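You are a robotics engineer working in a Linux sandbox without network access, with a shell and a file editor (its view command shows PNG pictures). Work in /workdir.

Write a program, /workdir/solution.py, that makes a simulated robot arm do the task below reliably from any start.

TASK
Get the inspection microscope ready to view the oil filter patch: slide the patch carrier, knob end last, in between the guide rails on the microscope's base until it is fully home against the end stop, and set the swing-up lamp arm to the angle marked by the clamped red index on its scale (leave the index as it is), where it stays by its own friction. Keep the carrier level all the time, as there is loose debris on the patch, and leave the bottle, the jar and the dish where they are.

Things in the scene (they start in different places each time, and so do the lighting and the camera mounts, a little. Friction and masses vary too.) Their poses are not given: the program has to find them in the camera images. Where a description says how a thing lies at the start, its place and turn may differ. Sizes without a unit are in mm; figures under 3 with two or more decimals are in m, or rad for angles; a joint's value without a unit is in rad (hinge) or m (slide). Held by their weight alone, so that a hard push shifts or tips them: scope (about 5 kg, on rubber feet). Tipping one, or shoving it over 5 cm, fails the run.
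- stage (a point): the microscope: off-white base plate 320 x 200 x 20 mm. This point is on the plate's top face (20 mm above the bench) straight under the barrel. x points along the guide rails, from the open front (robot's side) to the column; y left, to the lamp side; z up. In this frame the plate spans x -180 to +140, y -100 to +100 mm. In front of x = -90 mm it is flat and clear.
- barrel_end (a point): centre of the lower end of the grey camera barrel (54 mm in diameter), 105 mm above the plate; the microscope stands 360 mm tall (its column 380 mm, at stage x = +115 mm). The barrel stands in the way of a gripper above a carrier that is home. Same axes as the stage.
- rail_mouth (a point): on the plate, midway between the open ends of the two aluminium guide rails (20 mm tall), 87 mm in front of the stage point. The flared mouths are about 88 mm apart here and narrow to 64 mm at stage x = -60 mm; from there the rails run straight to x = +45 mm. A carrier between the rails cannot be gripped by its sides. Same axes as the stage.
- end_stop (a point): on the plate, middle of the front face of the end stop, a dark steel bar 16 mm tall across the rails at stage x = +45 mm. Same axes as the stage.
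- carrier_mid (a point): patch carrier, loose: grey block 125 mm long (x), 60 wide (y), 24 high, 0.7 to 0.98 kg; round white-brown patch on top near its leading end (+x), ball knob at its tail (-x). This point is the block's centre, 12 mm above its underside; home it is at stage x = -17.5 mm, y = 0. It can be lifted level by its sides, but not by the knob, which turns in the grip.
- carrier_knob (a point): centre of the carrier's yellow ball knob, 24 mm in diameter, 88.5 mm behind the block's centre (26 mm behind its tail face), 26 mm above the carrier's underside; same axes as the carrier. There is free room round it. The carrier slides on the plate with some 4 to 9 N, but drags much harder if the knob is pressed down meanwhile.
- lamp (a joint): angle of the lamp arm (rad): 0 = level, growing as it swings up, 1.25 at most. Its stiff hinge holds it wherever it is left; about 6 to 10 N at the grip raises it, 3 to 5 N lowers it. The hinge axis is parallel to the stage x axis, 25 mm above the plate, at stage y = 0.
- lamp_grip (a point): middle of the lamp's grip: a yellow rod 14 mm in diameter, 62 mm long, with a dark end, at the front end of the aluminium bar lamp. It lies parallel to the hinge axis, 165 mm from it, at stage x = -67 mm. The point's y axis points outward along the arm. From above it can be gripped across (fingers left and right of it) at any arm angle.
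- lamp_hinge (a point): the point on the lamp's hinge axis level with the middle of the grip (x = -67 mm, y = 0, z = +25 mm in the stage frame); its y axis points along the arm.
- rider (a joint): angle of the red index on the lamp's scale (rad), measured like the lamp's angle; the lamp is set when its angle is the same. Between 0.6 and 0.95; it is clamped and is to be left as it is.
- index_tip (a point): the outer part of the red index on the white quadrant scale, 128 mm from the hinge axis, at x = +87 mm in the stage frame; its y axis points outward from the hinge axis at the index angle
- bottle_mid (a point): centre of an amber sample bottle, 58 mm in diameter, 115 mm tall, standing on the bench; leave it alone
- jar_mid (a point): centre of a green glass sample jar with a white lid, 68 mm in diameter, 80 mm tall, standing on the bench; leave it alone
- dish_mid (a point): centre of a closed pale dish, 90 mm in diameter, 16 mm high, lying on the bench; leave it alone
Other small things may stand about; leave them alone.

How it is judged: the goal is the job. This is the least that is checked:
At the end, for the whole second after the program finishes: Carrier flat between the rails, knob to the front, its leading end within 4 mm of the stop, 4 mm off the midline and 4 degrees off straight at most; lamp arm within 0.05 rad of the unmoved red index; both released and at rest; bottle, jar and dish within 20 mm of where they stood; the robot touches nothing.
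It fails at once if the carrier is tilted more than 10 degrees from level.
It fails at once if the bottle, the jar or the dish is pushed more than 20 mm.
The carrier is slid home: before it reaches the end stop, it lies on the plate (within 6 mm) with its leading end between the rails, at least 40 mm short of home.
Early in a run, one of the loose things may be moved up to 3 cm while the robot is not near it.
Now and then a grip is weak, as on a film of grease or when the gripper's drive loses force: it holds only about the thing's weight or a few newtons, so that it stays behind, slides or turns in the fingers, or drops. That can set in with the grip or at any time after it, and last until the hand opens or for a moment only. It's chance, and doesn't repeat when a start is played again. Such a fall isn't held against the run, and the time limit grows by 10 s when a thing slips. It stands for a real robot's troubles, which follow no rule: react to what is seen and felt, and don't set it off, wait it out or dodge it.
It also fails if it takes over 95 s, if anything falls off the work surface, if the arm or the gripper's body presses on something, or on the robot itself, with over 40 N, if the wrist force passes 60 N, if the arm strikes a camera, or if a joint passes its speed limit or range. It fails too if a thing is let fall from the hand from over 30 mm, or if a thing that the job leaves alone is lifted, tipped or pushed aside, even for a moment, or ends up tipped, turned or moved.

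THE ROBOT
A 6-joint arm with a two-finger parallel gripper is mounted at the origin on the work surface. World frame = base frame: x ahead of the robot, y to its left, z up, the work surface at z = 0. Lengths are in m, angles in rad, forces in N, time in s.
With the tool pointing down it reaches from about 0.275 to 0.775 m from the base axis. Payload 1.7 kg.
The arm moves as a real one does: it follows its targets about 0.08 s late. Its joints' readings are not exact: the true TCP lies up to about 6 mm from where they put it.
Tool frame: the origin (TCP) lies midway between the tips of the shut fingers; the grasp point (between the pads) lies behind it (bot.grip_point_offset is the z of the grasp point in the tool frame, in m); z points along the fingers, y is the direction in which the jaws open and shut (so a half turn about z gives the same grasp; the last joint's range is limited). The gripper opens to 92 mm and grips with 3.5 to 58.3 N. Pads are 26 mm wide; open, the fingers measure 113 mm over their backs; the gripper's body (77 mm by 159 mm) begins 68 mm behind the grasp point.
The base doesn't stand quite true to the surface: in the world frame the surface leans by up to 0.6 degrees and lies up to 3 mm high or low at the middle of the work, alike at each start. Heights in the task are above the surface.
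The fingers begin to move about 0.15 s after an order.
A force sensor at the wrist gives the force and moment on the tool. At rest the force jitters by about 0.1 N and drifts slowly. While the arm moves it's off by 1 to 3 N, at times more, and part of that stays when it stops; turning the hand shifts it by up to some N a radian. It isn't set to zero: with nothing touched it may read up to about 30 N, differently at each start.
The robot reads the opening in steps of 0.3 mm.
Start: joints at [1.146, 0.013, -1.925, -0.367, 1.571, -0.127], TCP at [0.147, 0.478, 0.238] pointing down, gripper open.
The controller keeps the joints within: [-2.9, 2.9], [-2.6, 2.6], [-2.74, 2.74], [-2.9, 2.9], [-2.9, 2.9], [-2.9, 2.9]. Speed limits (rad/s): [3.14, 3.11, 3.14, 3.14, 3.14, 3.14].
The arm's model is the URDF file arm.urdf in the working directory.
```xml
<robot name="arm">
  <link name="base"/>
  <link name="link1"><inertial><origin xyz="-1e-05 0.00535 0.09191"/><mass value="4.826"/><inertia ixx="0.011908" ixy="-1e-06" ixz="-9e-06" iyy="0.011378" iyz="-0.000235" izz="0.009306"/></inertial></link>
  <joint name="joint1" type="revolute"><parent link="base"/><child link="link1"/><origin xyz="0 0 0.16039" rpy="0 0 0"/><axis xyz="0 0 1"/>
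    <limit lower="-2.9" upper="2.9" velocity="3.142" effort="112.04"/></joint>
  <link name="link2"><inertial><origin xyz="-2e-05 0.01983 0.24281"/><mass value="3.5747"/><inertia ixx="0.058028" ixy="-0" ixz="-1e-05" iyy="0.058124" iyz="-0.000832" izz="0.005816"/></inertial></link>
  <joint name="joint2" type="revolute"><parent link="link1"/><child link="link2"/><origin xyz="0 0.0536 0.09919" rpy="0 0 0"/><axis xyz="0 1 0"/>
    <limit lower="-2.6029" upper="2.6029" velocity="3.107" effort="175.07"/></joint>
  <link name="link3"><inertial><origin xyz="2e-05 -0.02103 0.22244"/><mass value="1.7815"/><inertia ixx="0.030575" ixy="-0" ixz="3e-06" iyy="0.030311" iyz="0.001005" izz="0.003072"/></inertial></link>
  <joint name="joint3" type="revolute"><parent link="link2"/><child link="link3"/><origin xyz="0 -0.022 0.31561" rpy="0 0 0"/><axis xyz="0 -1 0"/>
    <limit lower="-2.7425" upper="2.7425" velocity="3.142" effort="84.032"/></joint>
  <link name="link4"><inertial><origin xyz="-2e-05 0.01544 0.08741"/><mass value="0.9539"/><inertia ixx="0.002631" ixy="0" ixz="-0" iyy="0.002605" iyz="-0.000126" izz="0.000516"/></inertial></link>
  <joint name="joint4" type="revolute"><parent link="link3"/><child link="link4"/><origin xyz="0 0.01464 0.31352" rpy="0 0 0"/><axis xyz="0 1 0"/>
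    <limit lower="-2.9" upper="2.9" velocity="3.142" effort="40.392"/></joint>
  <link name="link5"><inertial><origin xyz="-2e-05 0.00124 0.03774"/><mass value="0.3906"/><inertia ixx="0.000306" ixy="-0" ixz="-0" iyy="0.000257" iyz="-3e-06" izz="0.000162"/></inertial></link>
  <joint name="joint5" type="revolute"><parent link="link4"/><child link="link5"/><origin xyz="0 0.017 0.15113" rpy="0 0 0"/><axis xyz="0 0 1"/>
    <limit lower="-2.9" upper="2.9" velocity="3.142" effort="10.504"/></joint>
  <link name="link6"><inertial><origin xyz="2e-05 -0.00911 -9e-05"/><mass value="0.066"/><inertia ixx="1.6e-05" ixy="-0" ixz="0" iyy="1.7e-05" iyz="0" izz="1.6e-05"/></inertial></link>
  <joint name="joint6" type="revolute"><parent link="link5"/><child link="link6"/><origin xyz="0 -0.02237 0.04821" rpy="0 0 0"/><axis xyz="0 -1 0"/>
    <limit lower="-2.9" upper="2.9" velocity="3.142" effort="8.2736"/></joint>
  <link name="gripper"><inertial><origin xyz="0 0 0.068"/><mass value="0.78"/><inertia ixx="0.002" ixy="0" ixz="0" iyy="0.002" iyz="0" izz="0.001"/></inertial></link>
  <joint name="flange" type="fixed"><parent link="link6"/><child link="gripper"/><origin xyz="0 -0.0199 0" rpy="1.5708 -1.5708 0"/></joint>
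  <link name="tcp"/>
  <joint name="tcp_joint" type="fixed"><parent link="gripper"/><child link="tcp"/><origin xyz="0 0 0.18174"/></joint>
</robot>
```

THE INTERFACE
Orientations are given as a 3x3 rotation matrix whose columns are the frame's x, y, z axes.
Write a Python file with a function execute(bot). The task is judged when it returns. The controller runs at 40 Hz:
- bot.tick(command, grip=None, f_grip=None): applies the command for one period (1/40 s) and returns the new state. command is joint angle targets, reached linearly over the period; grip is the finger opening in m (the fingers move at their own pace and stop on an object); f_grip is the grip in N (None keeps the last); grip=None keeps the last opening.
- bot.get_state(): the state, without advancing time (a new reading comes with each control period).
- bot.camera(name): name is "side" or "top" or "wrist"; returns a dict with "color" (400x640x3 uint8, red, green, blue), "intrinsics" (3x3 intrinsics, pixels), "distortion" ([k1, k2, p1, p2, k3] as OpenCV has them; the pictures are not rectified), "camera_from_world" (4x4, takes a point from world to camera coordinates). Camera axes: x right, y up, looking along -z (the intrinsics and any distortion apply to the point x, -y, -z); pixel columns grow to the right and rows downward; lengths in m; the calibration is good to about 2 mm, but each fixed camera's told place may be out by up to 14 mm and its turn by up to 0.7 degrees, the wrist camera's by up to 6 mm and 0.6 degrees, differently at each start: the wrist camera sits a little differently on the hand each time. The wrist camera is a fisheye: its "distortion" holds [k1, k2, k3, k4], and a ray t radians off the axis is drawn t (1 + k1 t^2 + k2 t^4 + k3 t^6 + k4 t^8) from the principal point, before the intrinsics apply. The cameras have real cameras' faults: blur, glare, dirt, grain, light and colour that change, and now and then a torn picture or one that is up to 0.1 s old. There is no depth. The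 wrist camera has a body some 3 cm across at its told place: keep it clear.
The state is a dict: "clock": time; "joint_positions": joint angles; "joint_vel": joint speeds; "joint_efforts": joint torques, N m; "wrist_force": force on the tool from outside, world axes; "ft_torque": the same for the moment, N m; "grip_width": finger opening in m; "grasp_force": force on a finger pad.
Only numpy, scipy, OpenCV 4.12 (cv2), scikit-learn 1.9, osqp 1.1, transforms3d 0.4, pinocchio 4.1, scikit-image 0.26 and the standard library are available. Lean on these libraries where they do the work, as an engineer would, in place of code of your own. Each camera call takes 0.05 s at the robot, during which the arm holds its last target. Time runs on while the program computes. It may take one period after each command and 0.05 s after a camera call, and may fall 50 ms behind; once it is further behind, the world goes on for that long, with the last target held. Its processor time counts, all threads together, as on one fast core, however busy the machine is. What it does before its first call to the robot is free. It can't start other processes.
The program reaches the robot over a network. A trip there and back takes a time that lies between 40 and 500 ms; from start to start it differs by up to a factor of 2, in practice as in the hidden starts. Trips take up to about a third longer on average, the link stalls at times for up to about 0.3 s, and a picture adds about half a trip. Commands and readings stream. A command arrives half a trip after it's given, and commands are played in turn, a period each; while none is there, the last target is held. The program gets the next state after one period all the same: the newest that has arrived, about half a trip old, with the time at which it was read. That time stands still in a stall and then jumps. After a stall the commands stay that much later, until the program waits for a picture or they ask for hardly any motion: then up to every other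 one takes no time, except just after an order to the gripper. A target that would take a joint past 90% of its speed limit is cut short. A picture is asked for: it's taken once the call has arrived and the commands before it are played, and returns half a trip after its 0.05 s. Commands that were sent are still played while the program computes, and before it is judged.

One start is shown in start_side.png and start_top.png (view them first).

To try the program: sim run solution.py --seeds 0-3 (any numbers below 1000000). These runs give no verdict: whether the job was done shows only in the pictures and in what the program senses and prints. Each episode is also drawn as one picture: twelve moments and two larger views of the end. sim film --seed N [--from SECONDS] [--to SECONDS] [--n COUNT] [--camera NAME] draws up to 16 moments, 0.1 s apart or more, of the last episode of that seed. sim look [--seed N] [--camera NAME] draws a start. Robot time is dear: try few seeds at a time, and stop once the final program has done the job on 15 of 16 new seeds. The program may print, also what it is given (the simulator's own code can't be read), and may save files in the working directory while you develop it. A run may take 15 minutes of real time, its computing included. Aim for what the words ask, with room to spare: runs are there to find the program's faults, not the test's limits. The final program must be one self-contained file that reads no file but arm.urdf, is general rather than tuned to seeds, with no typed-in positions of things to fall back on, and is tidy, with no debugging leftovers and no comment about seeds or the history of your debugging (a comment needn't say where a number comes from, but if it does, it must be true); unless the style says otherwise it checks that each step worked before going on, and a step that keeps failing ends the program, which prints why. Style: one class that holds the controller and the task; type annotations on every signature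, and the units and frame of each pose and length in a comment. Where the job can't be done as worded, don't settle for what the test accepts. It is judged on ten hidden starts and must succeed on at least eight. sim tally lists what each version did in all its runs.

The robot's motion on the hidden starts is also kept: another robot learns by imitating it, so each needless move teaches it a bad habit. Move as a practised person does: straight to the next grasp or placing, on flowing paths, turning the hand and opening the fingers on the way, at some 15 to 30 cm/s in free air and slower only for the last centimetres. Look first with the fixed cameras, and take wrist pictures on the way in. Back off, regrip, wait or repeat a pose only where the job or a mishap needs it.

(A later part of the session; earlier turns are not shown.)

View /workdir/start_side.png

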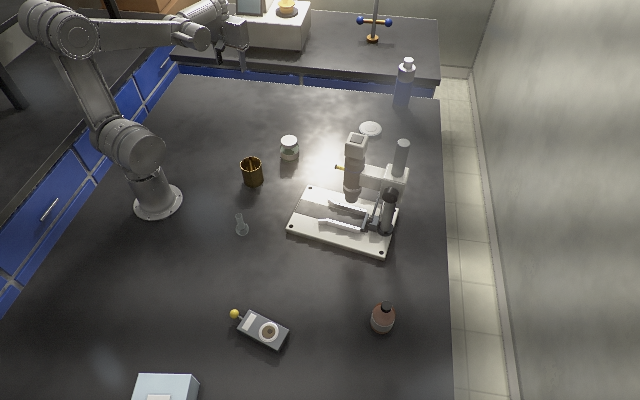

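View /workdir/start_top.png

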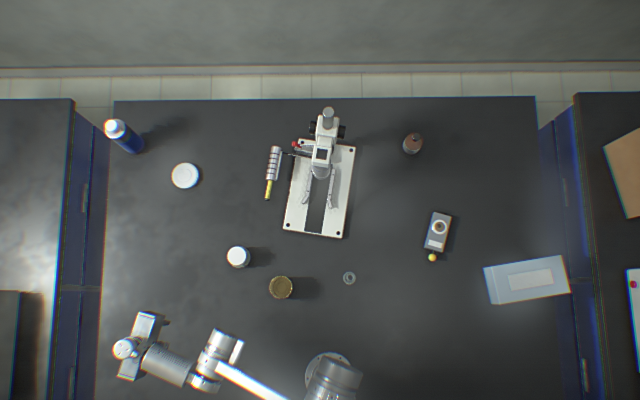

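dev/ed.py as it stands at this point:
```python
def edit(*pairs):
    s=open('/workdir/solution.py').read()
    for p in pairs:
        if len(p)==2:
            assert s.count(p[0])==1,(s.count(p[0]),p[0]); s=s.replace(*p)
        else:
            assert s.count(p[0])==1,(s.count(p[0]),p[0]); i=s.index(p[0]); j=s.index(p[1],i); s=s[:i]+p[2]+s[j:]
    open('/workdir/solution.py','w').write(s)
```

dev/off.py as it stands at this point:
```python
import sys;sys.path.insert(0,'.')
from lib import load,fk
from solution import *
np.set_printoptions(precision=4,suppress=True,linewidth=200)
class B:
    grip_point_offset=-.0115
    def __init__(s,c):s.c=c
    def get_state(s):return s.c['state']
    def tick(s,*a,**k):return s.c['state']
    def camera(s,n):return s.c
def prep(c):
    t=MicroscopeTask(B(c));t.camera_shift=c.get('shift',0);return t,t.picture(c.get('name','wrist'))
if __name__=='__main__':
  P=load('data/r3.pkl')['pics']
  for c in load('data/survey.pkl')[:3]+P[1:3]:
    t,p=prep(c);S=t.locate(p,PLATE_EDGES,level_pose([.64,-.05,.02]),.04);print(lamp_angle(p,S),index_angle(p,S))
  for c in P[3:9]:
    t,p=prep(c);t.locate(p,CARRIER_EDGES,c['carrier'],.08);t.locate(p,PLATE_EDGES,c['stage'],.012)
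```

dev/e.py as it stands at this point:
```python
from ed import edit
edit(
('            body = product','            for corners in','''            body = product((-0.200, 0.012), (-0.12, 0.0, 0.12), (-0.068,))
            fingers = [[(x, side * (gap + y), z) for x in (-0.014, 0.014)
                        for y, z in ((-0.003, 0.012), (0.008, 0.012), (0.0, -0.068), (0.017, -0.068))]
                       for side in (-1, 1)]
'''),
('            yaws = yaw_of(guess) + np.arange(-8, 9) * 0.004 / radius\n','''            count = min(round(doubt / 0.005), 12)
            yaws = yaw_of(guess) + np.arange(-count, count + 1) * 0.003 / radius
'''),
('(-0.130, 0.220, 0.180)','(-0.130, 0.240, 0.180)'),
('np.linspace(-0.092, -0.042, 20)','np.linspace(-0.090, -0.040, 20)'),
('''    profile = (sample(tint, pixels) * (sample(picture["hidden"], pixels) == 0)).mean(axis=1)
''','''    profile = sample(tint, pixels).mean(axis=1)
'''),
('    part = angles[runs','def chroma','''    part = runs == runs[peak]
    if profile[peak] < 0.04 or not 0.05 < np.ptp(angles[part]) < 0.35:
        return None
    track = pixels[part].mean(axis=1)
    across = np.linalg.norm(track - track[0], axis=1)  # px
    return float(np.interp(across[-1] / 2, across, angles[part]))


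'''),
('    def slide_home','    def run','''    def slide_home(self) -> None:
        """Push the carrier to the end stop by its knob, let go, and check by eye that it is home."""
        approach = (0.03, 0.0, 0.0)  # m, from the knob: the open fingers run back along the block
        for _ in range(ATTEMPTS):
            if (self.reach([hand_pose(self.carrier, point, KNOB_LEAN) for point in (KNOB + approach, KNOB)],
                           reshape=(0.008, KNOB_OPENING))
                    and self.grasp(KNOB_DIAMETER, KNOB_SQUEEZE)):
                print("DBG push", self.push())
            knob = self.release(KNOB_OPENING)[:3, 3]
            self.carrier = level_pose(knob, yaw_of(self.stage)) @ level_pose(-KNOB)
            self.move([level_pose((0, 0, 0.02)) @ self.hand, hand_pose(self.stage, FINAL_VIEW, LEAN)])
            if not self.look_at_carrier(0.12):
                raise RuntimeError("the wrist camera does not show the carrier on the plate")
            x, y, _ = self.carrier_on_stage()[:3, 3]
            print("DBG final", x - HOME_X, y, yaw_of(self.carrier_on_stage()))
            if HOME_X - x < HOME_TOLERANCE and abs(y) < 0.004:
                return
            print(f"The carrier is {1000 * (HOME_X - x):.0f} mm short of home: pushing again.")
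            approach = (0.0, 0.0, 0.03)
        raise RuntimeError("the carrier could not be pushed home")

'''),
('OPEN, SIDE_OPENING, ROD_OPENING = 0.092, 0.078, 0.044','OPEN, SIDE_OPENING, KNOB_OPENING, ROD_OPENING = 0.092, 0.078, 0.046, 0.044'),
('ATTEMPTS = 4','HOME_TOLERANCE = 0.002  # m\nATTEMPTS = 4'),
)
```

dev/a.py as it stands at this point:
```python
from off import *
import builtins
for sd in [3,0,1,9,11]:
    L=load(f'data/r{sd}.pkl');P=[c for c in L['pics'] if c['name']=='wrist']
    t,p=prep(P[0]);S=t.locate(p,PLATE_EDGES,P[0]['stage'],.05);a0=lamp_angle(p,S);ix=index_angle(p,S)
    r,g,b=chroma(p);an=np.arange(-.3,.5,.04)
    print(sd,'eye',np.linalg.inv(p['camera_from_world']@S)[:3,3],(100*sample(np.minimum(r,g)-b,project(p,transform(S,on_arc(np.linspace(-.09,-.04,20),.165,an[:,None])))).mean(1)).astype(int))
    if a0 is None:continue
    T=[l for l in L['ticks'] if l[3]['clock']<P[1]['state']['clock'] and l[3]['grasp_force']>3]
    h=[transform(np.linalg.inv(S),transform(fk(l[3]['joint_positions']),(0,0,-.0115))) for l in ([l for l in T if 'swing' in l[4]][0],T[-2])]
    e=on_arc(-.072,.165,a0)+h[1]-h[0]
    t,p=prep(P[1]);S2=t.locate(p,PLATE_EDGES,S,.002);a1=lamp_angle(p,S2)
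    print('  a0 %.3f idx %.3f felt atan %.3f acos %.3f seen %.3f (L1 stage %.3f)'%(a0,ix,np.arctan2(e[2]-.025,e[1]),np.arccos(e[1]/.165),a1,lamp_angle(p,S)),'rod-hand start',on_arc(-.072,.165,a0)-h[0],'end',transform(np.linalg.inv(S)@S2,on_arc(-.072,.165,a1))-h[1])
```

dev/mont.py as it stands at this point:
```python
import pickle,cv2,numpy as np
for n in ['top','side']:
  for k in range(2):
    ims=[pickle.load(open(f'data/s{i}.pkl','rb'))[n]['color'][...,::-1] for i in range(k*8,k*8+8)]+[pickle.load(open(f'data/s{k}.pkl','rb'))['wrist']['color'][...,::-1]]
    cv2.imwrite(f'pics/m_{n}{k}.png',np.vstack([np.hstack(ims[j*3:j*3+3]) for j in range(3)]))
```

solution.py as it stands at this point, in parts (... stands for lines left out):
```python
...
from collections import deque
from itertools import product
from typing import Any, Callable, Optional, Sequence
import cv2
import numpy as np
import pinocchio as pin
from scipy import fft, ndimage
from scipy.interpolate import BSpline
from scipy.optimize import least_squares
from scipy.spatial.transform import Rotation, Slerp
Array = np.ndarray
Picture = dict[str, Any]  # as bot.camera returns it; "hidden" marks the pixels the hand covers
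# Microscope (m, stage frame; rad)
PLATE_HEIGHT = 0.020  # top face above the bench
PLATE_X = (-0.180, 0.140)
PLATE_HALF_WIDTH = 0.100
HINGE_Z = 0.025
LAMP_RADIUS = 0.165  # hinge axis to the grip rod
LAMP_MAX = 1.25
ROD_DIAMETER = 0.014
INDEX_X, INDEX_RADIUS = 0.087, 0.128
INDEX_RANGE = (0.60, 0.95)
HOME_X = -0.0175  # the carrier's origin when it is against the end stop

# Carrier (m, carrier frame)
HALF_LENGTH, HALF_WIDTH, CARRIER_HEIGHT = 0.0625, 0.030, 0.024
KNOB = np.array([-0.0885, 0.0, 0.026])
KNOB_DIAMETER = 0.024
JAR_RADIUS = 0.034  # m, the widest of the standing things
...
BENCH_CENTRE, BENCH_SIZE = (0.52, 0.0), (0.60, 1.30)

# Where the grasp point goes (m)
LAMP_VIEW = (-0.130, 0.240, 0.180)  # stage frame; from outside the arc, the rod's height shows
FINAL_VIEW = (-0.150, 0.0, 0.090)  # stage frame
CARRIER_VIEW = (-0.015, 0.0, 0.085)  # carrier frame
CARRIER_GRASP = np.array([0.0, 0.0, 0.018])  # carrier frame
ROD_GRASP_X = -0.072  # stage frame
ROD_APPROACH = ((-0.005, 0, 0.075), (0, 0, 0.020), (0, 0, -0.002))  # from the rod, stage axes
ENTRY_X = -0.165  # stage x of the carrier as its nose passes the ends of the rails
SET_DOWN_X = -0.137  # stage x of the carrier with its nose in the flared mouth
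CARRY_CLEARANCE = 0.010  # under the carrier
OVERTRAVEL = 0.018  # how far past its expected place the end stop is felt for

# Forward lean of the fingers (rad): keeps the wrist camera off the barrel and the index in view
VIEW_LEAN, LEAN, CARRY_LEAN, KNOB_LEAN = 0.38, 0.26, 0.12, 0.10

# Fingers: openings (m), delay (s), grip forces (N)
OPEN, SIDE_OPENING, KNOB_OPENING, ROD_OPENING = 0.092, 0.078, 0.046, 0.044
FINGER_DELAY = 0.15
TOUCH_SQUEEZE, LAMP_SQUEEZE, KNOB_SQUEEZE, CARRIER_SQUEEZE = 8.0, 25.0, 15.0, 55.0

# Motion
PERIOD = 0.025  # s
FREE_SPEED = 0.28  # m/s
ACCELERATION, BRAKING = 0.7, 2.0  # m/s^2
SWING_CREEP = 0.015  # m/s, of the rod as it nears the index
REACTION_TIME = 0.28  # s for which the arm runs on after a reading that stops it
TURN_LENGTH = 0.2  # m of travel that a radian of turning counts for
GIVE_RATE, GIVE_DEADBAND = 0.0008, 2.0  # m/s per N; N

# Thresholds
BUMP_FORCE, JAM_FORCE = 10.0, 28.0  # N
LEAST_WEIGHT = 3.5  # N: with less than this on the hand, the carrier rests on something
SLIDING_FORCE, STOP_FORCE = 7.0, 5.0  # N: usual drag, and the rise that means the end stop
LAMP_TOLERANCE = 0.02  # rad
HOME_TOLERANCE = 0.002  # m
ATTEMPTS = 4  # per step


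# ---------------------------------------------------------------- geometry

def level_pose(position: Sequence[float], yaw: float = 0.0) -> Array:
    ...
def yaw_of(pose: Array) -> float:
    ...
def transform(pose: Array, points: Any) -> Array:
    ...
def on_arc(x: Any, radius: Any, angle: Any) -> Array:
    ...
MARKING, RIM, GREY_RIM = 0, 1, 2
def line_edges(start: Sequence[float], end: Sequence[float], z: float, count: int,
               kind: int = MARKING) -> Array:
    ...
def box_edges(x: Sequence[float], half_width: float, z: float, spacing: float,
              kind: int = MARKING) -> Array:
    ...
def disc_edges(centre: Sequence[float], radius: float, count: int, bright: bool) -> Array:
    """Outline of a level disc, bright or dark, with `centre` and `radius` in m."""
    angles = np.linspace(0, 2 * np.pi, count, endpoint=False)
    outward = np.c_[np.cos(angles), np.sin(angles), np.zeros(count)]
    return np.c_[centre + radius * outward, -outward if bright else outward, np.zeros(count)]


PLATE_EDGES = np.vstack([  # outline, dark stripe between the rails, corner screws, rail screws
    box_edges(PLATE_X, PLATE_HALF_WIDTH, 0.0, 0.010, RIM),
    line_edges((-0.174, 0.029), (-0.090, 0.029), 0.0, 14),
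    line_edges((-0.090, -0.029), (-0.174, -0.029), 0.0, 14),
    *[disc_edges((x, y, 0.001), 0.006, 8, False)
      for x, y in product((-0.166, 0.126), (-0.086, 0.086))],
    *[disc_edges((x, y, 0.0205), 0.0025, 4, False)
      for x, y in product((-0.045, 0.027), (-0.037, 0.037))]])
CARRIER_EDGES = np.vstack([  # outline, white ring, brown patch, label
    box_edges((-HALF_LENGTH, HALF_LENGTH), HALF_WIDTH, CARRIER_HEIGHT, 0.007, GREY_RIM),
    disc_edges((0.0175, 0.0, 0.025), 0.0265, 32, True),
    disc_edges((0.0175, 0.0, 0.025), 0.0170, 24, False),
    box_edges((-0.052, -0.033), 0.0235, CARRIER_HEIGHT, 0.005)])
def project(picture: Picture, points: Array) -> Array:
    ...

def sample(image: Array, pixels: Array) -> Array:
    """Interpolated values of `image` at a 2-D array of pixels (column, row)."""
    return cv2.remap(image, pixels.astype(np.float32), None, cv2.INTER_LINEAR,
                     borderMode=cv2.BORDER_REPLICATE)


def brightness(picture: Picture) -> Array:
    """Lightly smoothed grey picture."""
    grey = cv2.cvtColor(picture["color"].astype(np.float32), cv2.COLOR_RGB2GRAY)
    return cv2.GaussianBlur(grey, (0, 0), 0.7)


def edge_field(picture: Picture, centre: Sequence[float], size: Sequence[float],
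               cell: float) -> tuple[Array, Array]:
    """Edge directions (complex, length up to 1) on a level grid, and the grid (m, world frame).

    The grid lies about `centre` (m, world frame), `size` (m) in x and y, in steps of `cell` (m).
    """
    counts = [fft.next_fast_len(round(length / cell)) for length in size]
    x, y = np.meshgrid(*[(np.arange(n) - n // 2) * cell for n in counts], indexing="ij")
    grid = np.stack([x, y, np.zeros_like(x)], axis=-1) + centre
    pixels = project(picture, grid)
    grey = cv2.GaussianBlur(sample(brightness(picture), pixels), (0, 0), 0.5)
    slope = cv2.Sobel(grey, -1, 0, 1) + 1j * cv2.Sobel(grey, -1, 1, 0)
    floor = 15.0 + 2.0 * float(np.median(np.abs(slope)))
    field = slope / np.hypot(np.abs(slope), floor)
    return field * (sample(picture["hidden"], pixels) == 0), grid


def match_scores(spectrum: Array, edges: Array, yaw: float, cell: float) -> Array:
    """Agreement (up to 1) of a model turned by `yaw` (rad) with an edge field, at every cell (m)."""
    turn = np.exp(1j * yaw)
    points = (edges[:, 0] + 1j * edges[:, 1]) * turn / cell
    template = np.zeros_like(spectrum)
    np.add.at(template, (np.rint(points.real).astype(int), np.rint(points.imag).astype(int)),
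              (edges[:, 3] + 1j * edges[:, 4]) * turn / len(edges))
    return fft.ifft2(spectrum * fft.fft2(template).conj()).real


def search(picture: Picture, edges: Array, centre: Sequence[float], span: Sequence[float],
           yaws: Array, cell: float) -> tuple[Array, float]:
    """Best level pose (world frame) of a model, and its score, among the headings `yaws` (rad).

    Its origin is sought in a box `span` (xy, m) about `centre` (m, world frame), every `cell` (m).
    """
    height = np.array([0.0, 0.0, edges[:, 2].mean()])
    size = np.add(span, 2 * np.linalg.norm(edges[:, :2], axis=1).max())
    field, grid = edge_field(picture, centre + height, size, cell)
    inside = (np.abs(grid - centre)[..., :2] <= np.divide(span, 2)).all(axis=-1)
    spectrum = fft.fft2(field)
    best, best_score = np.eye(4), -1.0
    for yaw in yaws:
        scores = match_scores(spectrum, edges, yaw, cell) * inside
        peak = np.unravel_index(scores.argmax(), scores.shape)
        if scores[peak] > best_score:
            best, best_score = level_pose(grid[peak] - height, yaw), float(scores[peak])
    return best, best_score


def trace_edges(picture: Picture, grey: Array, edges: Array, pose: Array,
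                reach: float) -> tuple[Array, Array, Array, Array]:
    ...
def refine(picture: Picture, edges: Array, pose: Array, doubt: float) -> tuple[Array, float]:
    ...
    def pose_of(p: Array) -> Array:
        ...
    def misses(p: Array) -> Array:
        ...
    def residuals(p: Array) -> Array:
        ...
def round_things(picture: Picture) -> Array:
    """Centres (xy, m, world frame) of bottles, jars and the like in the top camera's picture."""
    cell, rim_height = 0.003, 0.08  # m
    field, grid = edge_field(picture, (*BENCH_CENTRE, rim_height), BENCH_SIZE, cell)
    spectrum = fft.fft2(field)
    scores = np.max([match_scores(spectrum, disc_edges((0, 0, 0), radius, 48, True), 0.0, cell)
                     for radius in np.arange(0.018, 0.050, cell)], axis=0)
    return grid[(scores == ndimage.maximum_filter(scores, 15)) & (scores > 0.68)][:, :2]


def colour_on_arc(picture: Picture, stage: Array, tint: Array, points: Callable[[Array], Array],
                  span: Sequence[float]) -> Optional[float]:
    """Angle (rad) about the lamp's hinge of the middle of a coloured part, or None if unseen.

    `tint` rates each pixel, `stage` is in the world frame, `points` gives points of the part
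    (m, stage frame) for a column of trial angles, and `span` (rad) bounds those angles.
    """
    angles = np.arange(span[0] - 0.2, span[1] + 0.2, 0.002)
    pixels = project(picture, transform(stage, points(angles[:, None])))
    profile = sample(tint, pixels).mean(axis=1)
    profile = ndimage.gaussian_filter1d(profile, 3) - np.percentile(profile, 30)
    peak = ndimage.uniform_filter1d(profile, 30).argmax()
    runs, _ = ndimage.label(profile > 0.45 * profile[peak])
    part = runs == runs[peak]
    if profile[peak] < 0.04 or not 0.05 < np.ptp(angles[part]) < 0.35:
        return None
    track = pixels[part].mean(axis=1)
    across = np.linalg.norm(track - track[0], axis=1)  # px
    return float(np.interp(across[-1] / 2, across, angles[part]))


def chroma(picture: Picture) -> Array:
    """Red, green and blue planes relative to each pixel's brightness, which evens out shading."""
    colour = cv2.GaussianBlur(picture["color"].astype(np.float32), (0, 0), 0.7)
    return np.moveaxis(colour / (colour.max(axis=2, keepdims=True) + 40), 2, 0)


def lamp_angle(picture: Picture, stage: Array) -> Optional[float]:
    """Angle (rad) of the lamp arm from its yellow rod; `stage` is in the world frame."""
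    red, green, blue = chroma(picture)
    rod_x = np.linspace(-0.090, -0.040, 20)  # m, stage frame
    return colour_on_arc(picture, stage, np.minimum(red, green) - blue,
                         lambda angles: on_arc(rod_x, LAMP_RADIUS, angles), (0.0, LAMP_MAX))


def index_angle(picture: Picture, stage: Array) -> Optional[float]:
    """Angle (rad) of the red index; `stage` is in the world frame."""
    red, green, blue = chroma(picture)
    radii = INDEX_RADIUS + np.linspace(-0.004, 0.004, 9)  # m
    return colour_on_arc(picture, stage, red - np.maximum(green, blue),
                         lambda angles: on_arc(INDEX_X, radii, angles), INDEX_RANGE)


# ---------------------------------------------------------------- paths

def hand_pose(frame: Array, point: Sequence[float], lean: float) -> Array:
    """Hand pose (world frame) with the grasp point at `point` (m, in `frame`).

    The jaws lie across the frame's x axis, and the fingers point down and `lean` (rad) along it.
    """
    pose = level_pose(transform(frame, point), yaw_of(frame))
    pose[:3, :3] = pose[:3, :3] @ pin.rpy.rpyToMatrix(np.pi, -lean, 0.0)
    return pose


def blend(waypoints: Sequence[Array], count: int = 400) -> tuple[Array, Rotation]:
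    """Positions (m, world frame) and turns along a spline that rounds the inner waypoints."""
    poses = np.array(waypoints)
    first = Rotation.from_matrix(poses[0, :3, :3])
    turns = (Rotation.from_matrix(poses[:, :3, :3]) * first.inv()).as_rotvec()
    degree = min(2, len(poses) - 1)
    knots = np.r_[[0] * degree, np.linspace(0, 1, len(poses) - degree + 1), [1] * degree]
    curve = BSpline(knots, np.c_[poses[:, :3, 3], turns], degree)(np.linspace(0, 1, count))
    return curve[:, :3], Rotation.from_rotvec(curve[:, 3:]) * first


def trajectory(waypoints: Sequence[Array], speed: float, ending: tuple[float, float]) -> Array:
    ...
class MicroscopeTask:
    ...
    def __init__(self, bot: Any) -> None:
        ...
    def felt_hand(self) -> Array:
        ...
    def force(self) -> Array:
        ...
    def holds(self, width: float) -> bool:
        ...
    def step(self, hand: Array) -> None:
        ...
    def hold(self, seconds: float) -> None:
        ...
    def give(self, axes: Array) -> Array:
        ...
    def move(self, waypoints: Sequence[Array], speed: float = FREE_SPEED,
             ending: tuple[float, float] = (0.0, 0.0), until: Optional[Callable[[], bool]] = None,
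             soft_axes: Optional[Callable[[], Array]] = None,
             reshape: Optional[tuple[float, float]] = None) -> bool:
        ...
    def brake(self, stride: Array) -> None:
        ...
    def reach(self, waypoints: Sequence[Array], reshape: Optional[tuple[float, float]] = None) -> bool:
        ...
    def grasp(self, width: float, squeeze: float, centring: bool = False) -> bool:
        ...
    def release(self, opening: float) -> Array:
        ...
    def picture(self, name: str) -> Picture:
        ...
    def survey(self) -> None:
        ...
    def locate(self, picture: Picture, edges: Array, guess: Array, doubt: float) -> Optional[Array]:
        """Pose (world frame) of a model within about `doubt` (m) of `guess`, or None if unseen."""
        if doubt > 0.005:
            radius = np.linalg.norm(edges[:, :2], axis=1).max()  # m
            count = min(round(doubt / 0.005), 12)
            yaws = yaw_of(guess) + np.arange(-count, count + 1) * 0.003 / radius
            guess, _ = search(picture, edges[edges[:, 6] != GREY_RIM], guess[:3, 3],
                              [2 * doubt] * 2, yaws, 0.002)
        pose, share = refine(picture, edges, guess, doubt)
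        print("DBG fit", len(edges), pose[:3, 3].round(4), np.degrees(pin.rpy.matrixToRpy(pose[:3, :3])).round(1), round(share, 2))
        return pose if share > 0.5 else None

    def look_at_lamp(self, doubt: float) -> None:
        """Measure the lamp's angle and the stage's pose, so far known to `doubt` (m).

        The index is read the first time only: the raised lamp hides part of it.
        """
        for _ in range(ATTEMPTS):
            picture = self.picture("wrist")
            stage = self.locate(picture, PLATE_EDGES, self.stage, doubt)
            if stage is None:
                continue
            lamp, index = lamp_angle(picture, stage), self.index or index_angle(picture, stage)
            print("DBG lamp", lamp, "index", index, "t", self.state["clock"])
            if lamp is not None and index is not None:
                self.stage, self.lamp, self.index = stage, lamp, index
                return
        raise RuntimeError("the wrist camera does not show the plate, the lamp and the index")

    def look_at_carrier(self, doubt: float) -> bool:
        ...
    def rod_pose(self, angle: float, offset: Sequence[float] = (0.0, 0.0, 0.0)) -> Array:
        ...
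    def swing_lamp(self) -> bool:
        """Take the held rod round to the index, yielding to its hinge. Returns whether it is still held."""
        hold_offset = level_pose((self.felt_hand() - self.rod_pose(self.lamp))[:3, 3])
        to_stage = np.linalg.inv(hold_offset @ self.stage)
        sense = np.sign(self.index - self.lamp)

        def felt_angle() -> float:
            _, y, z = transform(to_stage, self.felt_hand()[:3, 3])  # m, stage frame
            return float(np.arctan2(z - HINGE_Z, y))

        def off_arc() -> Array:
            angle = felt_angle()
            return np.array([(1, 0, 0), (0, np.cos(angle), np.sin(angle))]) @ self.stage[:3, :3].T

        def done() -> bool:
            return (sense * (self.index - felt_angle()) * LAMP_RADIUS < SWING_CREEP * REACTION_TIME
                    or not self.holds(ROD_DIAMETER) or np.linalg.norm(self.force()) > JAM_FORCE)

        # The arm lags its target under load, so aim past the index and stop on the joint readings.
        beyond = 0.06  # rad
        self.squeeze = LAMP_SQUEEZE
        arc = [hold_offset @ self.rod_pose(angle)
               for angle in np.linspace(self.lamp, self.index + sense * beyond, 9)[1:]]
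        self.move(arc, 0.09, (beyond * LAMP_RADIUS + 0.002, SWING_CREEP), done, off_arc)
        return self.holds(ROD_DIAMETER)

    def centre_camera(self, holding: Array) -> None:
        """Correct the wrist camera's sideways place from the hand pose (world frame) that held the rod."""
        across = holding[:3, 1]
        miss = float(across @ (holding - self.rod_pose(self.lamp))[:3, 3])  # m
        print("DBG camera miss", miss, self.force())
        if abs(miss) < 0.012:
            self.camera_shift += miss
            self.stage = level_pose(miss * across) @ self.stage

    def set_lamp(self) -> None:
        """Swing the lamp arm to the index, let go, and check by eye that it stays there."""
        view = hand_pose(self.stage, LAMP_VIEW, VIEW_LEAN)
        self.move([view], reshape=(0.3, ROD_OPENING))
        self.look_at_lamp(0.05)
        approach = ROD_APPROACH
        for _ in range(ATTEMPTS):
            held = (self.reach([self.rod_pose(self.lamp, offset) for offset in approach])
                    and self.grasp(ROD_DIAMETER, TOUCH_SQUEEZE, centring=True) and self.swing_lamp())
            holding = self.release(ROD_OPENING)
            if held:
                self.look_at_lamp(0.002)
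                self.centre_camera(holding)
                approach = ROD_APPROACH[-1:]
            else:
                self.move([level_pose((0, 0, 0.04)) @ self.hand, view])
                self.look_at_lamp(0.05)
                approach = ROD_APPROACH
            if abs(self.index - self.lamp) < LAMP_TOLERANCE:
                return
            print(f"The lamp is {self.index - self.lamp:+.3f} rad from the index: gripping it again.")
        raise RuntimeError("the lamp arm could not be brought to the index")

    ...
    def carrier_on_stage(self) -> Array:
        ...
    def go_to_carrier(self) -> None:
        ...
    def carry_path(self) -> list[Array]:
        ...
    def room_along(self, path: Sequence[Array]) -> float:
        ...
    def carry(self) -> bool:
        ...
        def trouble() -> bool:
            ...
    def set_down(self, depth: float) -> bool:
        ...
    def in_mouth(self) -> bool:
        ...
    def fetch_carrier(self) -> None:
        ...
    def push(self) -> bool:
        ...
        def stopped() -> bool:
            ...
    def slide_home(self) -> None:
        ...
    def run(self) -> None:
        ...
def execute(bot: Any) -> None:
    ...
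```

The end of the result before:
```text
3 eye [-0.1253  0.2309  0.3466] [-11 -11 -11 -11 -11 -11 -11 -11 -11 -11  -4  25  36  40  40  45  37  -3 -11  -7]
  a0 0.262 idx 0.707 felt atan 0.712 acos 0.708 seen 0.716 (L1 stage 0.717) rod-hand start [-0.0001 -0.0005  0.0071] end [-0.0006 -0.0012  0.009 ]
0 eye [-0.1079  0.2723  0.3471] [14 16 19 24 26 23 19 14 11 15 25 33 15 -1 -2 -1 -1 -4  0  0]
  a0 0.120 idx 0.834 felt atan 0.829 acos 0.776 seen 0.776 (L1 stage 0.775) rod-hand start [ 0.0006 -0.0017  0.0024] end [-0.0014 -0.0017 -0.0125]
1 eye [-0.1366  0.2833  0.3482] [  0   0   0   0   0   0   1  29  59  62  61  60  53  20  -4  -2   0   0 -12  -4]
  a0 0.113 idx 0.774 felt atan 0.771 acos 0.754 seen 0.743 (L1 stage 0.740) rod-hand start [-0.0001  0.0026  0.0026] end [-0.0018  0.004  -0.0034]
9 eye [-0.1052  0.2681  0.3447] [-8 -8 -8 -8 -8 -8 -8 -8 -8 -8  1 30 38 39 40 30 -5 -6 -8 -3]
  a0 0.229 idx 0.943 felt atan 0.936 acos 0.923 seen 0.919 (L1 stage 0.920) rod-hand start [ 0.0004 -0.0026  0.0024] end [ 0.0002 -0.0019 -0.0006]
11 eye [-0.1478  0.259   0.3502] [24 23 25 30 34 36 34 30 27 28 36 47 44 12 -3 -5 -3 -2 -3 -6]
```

```bash
cd /workdir; cat > dev/e.py <<'E'
from ed import edit
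edit(
('def brightness','def edge_field','''def brightness(picture: Picture) -> Array:
    """Smoothed grey picture with the shadows lifted; blue counts most, to set off the brown patch."""
    grey = picture["color"].astype(np.float32) @ np.float32([0.25, 0.25, 0.5])
    return 20 * np.sqrt(cv2.GaussianBlur(grey, (0, 0), 0.7) + 12)


'''),
('def match_scores','def search','''def match_spectrum(spectrum: Array, edges: Array, yaw: float, cell: float, power: int = 1) -> Array:
    """Spectrum of the number of model edges that agree with an edge field, given by its `spectrum`.

    The model is turned by `yaw` (rad) on a grid of `cell` (m). A `power` of 2, with the field
    squared likewise, ignores which side of an edge is the brighter.
    """
    turn = np.exp(1j * yaw)
    points = (edges[:, 0] + 1j * edges[:, 1]) * turn / cell
    template = np.zeros_like(spectrum)
    np.add.at(template, (np.rint(points.real).astype(int), np.rint(points.imag).astype(int)),
              ((edges[:, 3] + 1j * edges[:, 4]) * turn) ** power)
    return spectrum * fft.fft2(template).conj()


'''),
('''    spectrum = fft.fft2(field)
    best,''','''    signed, unsigned, grey = fft.fft2(field), fft.fft2(field ** 2), edges[:, 6] == GREY_RIM
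    best,'''),
('''        scores = match_scores(spectrum, edges, yaw, cell) * inside
''','''        agreement = match_spectrum(signed, edges[~grey], yaw, cell)
        if grey.any():
            agreement += match_spectrum(unsigned, edges[grey], yaw, cell, 2)
        scores = fft.ifft2(agreement).real * inside / len(edges)
'''),
('''    scores = np.max([match_scores''','''    return grid[(scores''','''    rims = [disc_edges((0, 0, 0), radius, 48, True) for radius in np.arange(0.018, 0.050, cell)]
    scores = np.max([fft.ifft2(match_spectrum(spectrum, rim, 0.0, cell)).real / len(rim)
                     for rim in rims], axis=0)
'''),
('''edges[edges[:, 6] != GREY_RIM], guess[:3, 3],
                              [2''','edges, guess[:3, 3], [2'),
('    box_edges(PLATE_X, PLATE_HALF_WIDTH, 0.0, 0.010, RIM),\n','''    box_edges(PLATE_X, PLATE_HALF_WIDTH, 0.0, 0.010, RIM),
'''),
('0.001), 0.006, 8, False','0.001), 0.006, 12, False'),
('def colour_on_arc','def chroma',''),
('def lamp_angle','# ---------------------------------------------------------------- paths','''def lamp_angle(picture: Picture, stage: Array) -> Optional[float]:
    """Angle (rad) of the lamp arm from its yellow rod, or None; `stage` is in the world frame."""
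    red, green, blue = chroma(picture)
    yellow = np.minimum(red, green) - blue
    angles = np.arange(-0.02, LAMP_MAX, 0.002)
    rod_x = ROD_X + np.linspace(-0.025, 0.025, 21)  # m, stage frame
    rods = project(picture, transform(stage, on_arc(rod_x, LAMP_RADIUS, angles[:, None])))
    profile = sample(yellow, rods).mean(axis=1)
    peak, background = profile.max(), max(np.median(profile), 0.0)
    if peak < background + 0.06:
        return None
    mask = (yellow > background + 0.35 * (peak - background)).astype(np.uint8)
    _, blobs = cv2.connectedComponents(cv2.morphologyEx(mask, cv2.MORPH_CLOSE, np.ones((9, 9))))
    crossed = ndimage.map_coordinates(blobs, rods[profile.argmax()].T[::-1], order=0, mode="nearest")
    rod = blobs == np.bincount(crossed, crossed > 0).argmax()
    centre, size, _ = cv2.minAreaRect(cv2.findNonZero(rod.astype(np.uint8)))  # px
    misses = np.linalg.norm((rods[:, 10] - centre) * (1.0, 0.3), axis=1)  # its ends are less sure
    return float(angles[misses.argmin()]) if misses.min() < 8 and min(size) < 45 else None


def index_angle(picture: Picture, stage: Array) -> Optional[float]:
    """Angle (rad) of the red index, or None; `stage` is in the world frame."""
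    red, green, blue = chroma(picture)
    angles = np.arange(INDEX_RANGE[0] - 0.2, INDEX_RANGE[1] + 0.2, 0.002)
    radii = INDEX_RADIUS + np.linspace(-0.004, 0.004, 9)  # m
    pixels = project(picture, transform(stage, on_arc(INDEX_X, radii, angles[:, None])))
    profile = sample(red - np.maximum(green, blue), pixels).mean(axis=1)
    profile = ndimage.gaussian_filter1d(profile, 3) - np.percentile(profile, 30)
    if profile.max() < 0.08:
        return None
    low, high = angles[profile > 0.45 * profile.max()][[0, -1]]
    return float(np.clip((low + high) / 2, *INDEX_RANGE)) if 0.06 < high - low < 0.25 else None


'''),
('ROD_DIAMETER = 0.014','ROD_X, ROD_DIAMETER = -0.067, 0.014'),
('(-0.130, 0.240, 0.180)','(-0.130, 0.260, 0.170)'),('0.38, 0.26,','0.42, 0.26,'),('(0, 0, -0.002))','(0, 0, -0.004))'),
('0.0008, 2.0','0.0005, 2.0'),('share > 0.5','share > 0.4'),('LAMP_TOLERANCE = 0.02 ','LAMP_TOLERANCE = 0.025 '),
('''            _, y, z = transform(to_stage''','        def off_arc','''            # From the hand's y alone: the fingers fix that, while the rod can roll along the pads.
            y = transform(to_stage, self.felt_hand()[:3, 3])[1]  # m, stage frame
            return float(np.arccos(min(y / LAMP_RADIUS, 1.0)))

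'''),
('''        sense = np.sign(self.index - self.lamp)
''','''        sense = np.sign(self.index - self.lamp)
        run_on = min(SWING_CREEP * REACTION_TIME / LAMP_RADIUS, abs(self.index - self.lamp) / 1.5)  # rad
'''),
('(self.index - felt_angle()) * LAMP_RADIUS < SWING_CREEP * REACTION_TIME','(self.index - felt_angle()) < run_on'),
('REACTION_TIME = 0.28','REACTION_TIME = 0.2'),('beyond = 0.06  # rad','beyond = 0.10  # rad'),
('''    def centre_camera''','''        print("DBG camera''','''    def centre_camera(self, holding: Array, seen: Array) -> None:
        """Correct the wrist camera's sideways place: what the fingers held lay midway between them.

        `holding` is the hand's pose then, and `seen` the thing's pose as seen (both world frame).
        """
        across = holding[:3, 1]
        miss = float(across @ (holding - seen)[:3, 3])  # m
'''),
('self.centre_camera(holding)','self.centre_camera(holding, self.rod_pose(self.lamp))'),
)
E
python dev/e.py; cat > dev/replay.py <<'E'
from off import *
import time
for sd in sys.argv[1:]:
    for c in load(f'data/r{sd}.pkl')['pics']:
        if c['name']!='wrist':continue
        t,p=prep(c);print(sd,'%.1f'%c['state']['clock'],end=' ')
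        if c['by']=='look_at_lamp':
            S=t.locate(p,PLATE_EDGES,c['stage'],.05 if c['hand'][2,3]>.185 else .002)
            if S is not None:print('      ',lamp_angle(p,S),index_angle(p,S))
        else:t.locate(p,CARRIER_EDGES,c['carrier'],.08)
E
python dev/replay.py 3 0 1 9 11 | cut -c1-100; cat > dev/a.py <<'E'
from off import *
import time
for i in range(16):
    d=load(f'data/s{i}.pkl');c=dict(d['top'],state=d['state'],name='top');t,p=prep(c);t0=time.process_time();t.survey()
    print(i,t.carrier[:2,3],round(np.degrees(yaw_of(t.carrier))),'%.2f'%(time.process_time()-t0),t.obstacles[t.obstacles[:,1]<0,:2].round(2).tolist(),end=' ');t.carry_path()
E
OMP_NUM_THREADS=1 python dev/a.py
```

```text
3 3.2 DBG fit 196 [ 0.6382 -0.0481  0.018 ] [ 0.6 -0.4  1.4] 0.81
       0.26199999999999973 0.7030000000000002
3 7.0 DBG fit 196 [ 0.6387 -0.0483  0.019 ] [ 0.5 -0.5  1.4] 0.69
       None 0.7460000000000002
3 10.8 DBG fit 136 [ 0.51   -0.4344  0.0041] [ -0.   -0.1 -13.8] 0.85
3 16.7 DBG fit 136 [ 0.5029 -0.0522  0.021 ] [ 0.1 -0.1  2.1] 0.71
3 17.2 DBG fit 136 [ 0.5029 -0.0523  0.0205] [ 0.1 -0.2  2.1] 0.66
3 17.7 DBG fit 136 [ 0.5028 -0.0523  0.0207] [ 0.1 -0.2  2.1] 0.67
3 19.3 DBG fit 136 [ 0.5027 -0.0522  0.0184] [0.1 0.2 1.2] 0.73
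3 24.6 DBG fit 136 [ 0.5032 -0.0527  0.0176] [ 0.1 -0.1  0.7] 0.58
3 25.1 DBG fit 136 [ 0.5035 -0.0526  0.0205] [ 0.2 -0.1  2.5] 0.71
3 25.6 DBG fit 136 [ 0.5036 -0.0526  0.0201] [ 0.2 -0.1  2.4] 0.71
3 27.3 DBG fit 136 [ 0.5035 -0.0522  0.0183] [0.1 0.2 1.6] 0.72
3 32.5 DBG fit 136 [ 0.5035 -0.0524  0.0204] [ 0.2 -0.1  2.2] 0.7
3 33.0 DBG fit 136 [ 0.5035 -0.0524  0.0204] [ 0.2 -0.2  2.2] 0.72
3 33.5 DBG fit 136 [ 0.5035 -0.0525  0.0205] [ 0.2 -0.1  2.4] 0.75
3 39.5 DBG fit 196 [ 0.6396 -0.0483  0.0207] [ 0.8 -0.1  1.3] 0.89
       0.7339999999999993 None
3 40.0 DBG fit 196 [ 0.6396 -0.0483  0.0206] [ 0.9 -0.1  1.3] 0.89
       0.7339999999999993 None
3 40.4 DBG fit 196 [ 0.6397 -0.0483  0.0206] [ 0.9 -0.1  1.3] 0.88
       0.7299999999999993 None
3 40.9 DBG fit 196 [ 0.6397 -0.0483  0.0206] [ 0.9 -0.1  1.3] 0.88
       0.7319999999999993 None
0 3.2 DBG fit 196 [ 0.6649 -0.0371  0.0151] [  0.8  -0.3 -11.4] 0.81
       0.051999999999999935 0.8340000000000003
0 8.0 DBG fit 196 [ 0.6641 -0.0387  0.0152] [ -0.2  -0.5 -10.9] 0.65
       0.7739999999999994 0.8710000000000003
0 10.3 DBG fit 196 [ 0.664  -0.0374  0.0152] [ -0.1  -0.5 -10.8] 0.58
       0.8139999999999993 0.8890000000000003
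0 13.3 DBG fit 136 [ 0.5428 -0.3209 -0.0023] [ 0.3 -0.1 16.4] 0.52
0 13.7 DBG fit 136 [ 0.5429 -0.3209 -0.0025] [ 0.2 -0.1 16.3] 0.52
0 14.1 DBG fit 136 [ 0.5429 -0.3209 -0.0025] [ 0.2 -0.1 16.3] 0.52
0 14.5 DBG fit 136 [ 0.5429 -0.3208 -0.0023] [ 0.2 -0.1 16.3] 0.52
1 2.7 DBG fit 196 [0.6748 0.0657 0.0162] [ 0.2 -0.1  9.8] 0.9
       0.11999999999999987 0.7760000000000002
1 7.5 DBG fit 196 [0.6743 0.0658 0.0165] [-0.4 -0.4 10.2] 0.64
       0.7519999999999993 0.8180000000000003
1 9.6 DBG fit 196 [0.6751 0.063  0.0193] [ 0.3 -0.2 10. ] 0.63
       0.7679999999999993 0.8030000000000003
1 13.0 DBG fit 136 [ 0.47   -0.421   0.0014] [ 0.1 -0.1  1. ] 0.69
1 19.5 DBG fit 136 [0.542  0.0385 0.0202] [ 0.2  0.1 10.5] 0.6
1 24.9 DBG fit 136 [0.6585 0.0601 0.0209] [-0.1  0.6  9.1] 0.65
9 3.0 DBG fit 196 [0.6783 0.0184 0.0203] [ 0.3 -0.7  5.7] 0.83
       0.2259999999999998 0.9430000000000004
9 7.6 DBG fit 196 [0.6791 0.0193 0.0221] [ 0.3 -0.4  5.7] 0.6
       0.9219999999999992 0.95
9 9.1 DBG fit 196 [0.6789 0.0213 0.0224] [ 0.3 -0.4  5.6] 0.58
       0.9199999999999992 0.95
9 10.7 DBG fit 196 [0.6788 0.0216 0.0227] [ 0.4 -0.4  5.6] 0.58
       0.9219999999999992 0.95
9 12.2 DBG fit 196 [0.6788 0.0217 0.023 ] [ 0.4 -0.3  5.6] 0.58
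       0.9199999999999992 0.95
11 3.0 DBG fit 196 [0.6457 0.0117 0.0154] [  0.1  -0.1 -11.7] 0.82
       0.07599999999999991 0.7930000000000003
11 3.5 DBG fit 196 [0.6457 0.0116 0.0153] [  0.1  -0.1 -11.7] 0.82
       0.07799999999999992 0.7930000000000003
11 4.1 DBG fit 196 [0.6458 0.0118 0.0155] [  0.1  -0.1 -11.7] 0.82
       0.07599999999999991 0.7920000000000003
11 4.6 DBG fit 196 [0.6458 0.0116 0.0153] [  0.1  -0.1 -11.7] 0.82
       0.07599999999999991 0.7930000000000003
0 [ 0.55  -0.297] 15 0.21 [[-0.34, -0.1], [0.13, -0.23]] DBG bow 0.0 0.04
1 [ 0.439 -0.378] 0 0.20 [[-0.38, -0.06], [-0.08, -0.32]] DBG bow 0.0 0.04
2 [ 0.541 -0.384] -30 0.20 [[-0.3, -0.17], [0.14, -0.3]] DBG bow 0.0 -0.0038252930151397163
3 [ 0.493 -0.435] -15 0.20 [[-0.33, -0.0], [0.04, -0.21]] DBG bow 0.0 0.028203248902090347
4 [ 0.472 -0.399] -15 0.19 [[-0.38, -0.0], [-0.33, -0.21], [0.09, -0.36]] DBG bow 0.0 0.026953597702041497
5 [ 0.496 -0.324] -23 0.19 [[-0.36, -0.15], [0.06, -0.29]] DBG bow 0.0 0.04
6 [ 0.532 -0.345] -7 0.19 [[-0.35, -0.15], [0.05, -0.34]] DBG bow 0.0 0.04
7 [ 0.532 -0.306] 23 0.19 [[-0.35, -0.18], [0.03, -0.35]] DBG bow 0.0 0.04
8 [ 0.517 -0.366] -7 0.19 [[-0.35, -0.1], [-0.03, -0.34]] DBG bow 0.0 0.04
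9 [ 0.535 -0.264] 15 0.19 [[-0.37, -0.05], [-0.02, -0.3]] DBG bow 0.0 0.04
10 [ 0.505 -0.405] 15 0.20 [[-0.33, -0.09], [0.11, -0.24]] DBG bow 0.0 0.032657771742088684
11 [ 0.484 -0.27 ] -23 0.19 [[-0.32, -0.14], [0.14, -0.33]] DBG bow 0.0 0.01989760678710152
12 [ 0.448 -0.336] -15 0.19 [[-0.33, -0.02], [-0.27, -0.23], [0.11, -0.43]] DBG bow 0.0 -0.023717870622201515
DBG bow 0.02 -0.020810217597809037
13 [ 0.529 -0.354] -30 0.20 [[-0.35, -0.15], [0.04, -0.36]] DBG bow 0.0 0.04
14 [ 0.451 -0.288] 15 0.21 [[-0.37, -0.06], [-0.02, -0.35]] DBG bow 0.0 0.04
15 [ 0.511 -0.414] 0 0.20 [[-0.37, -0.02], [-0.31, -0.23], [0.11, -0.36]] DBG bow 0.0 0.01489135127746962
```

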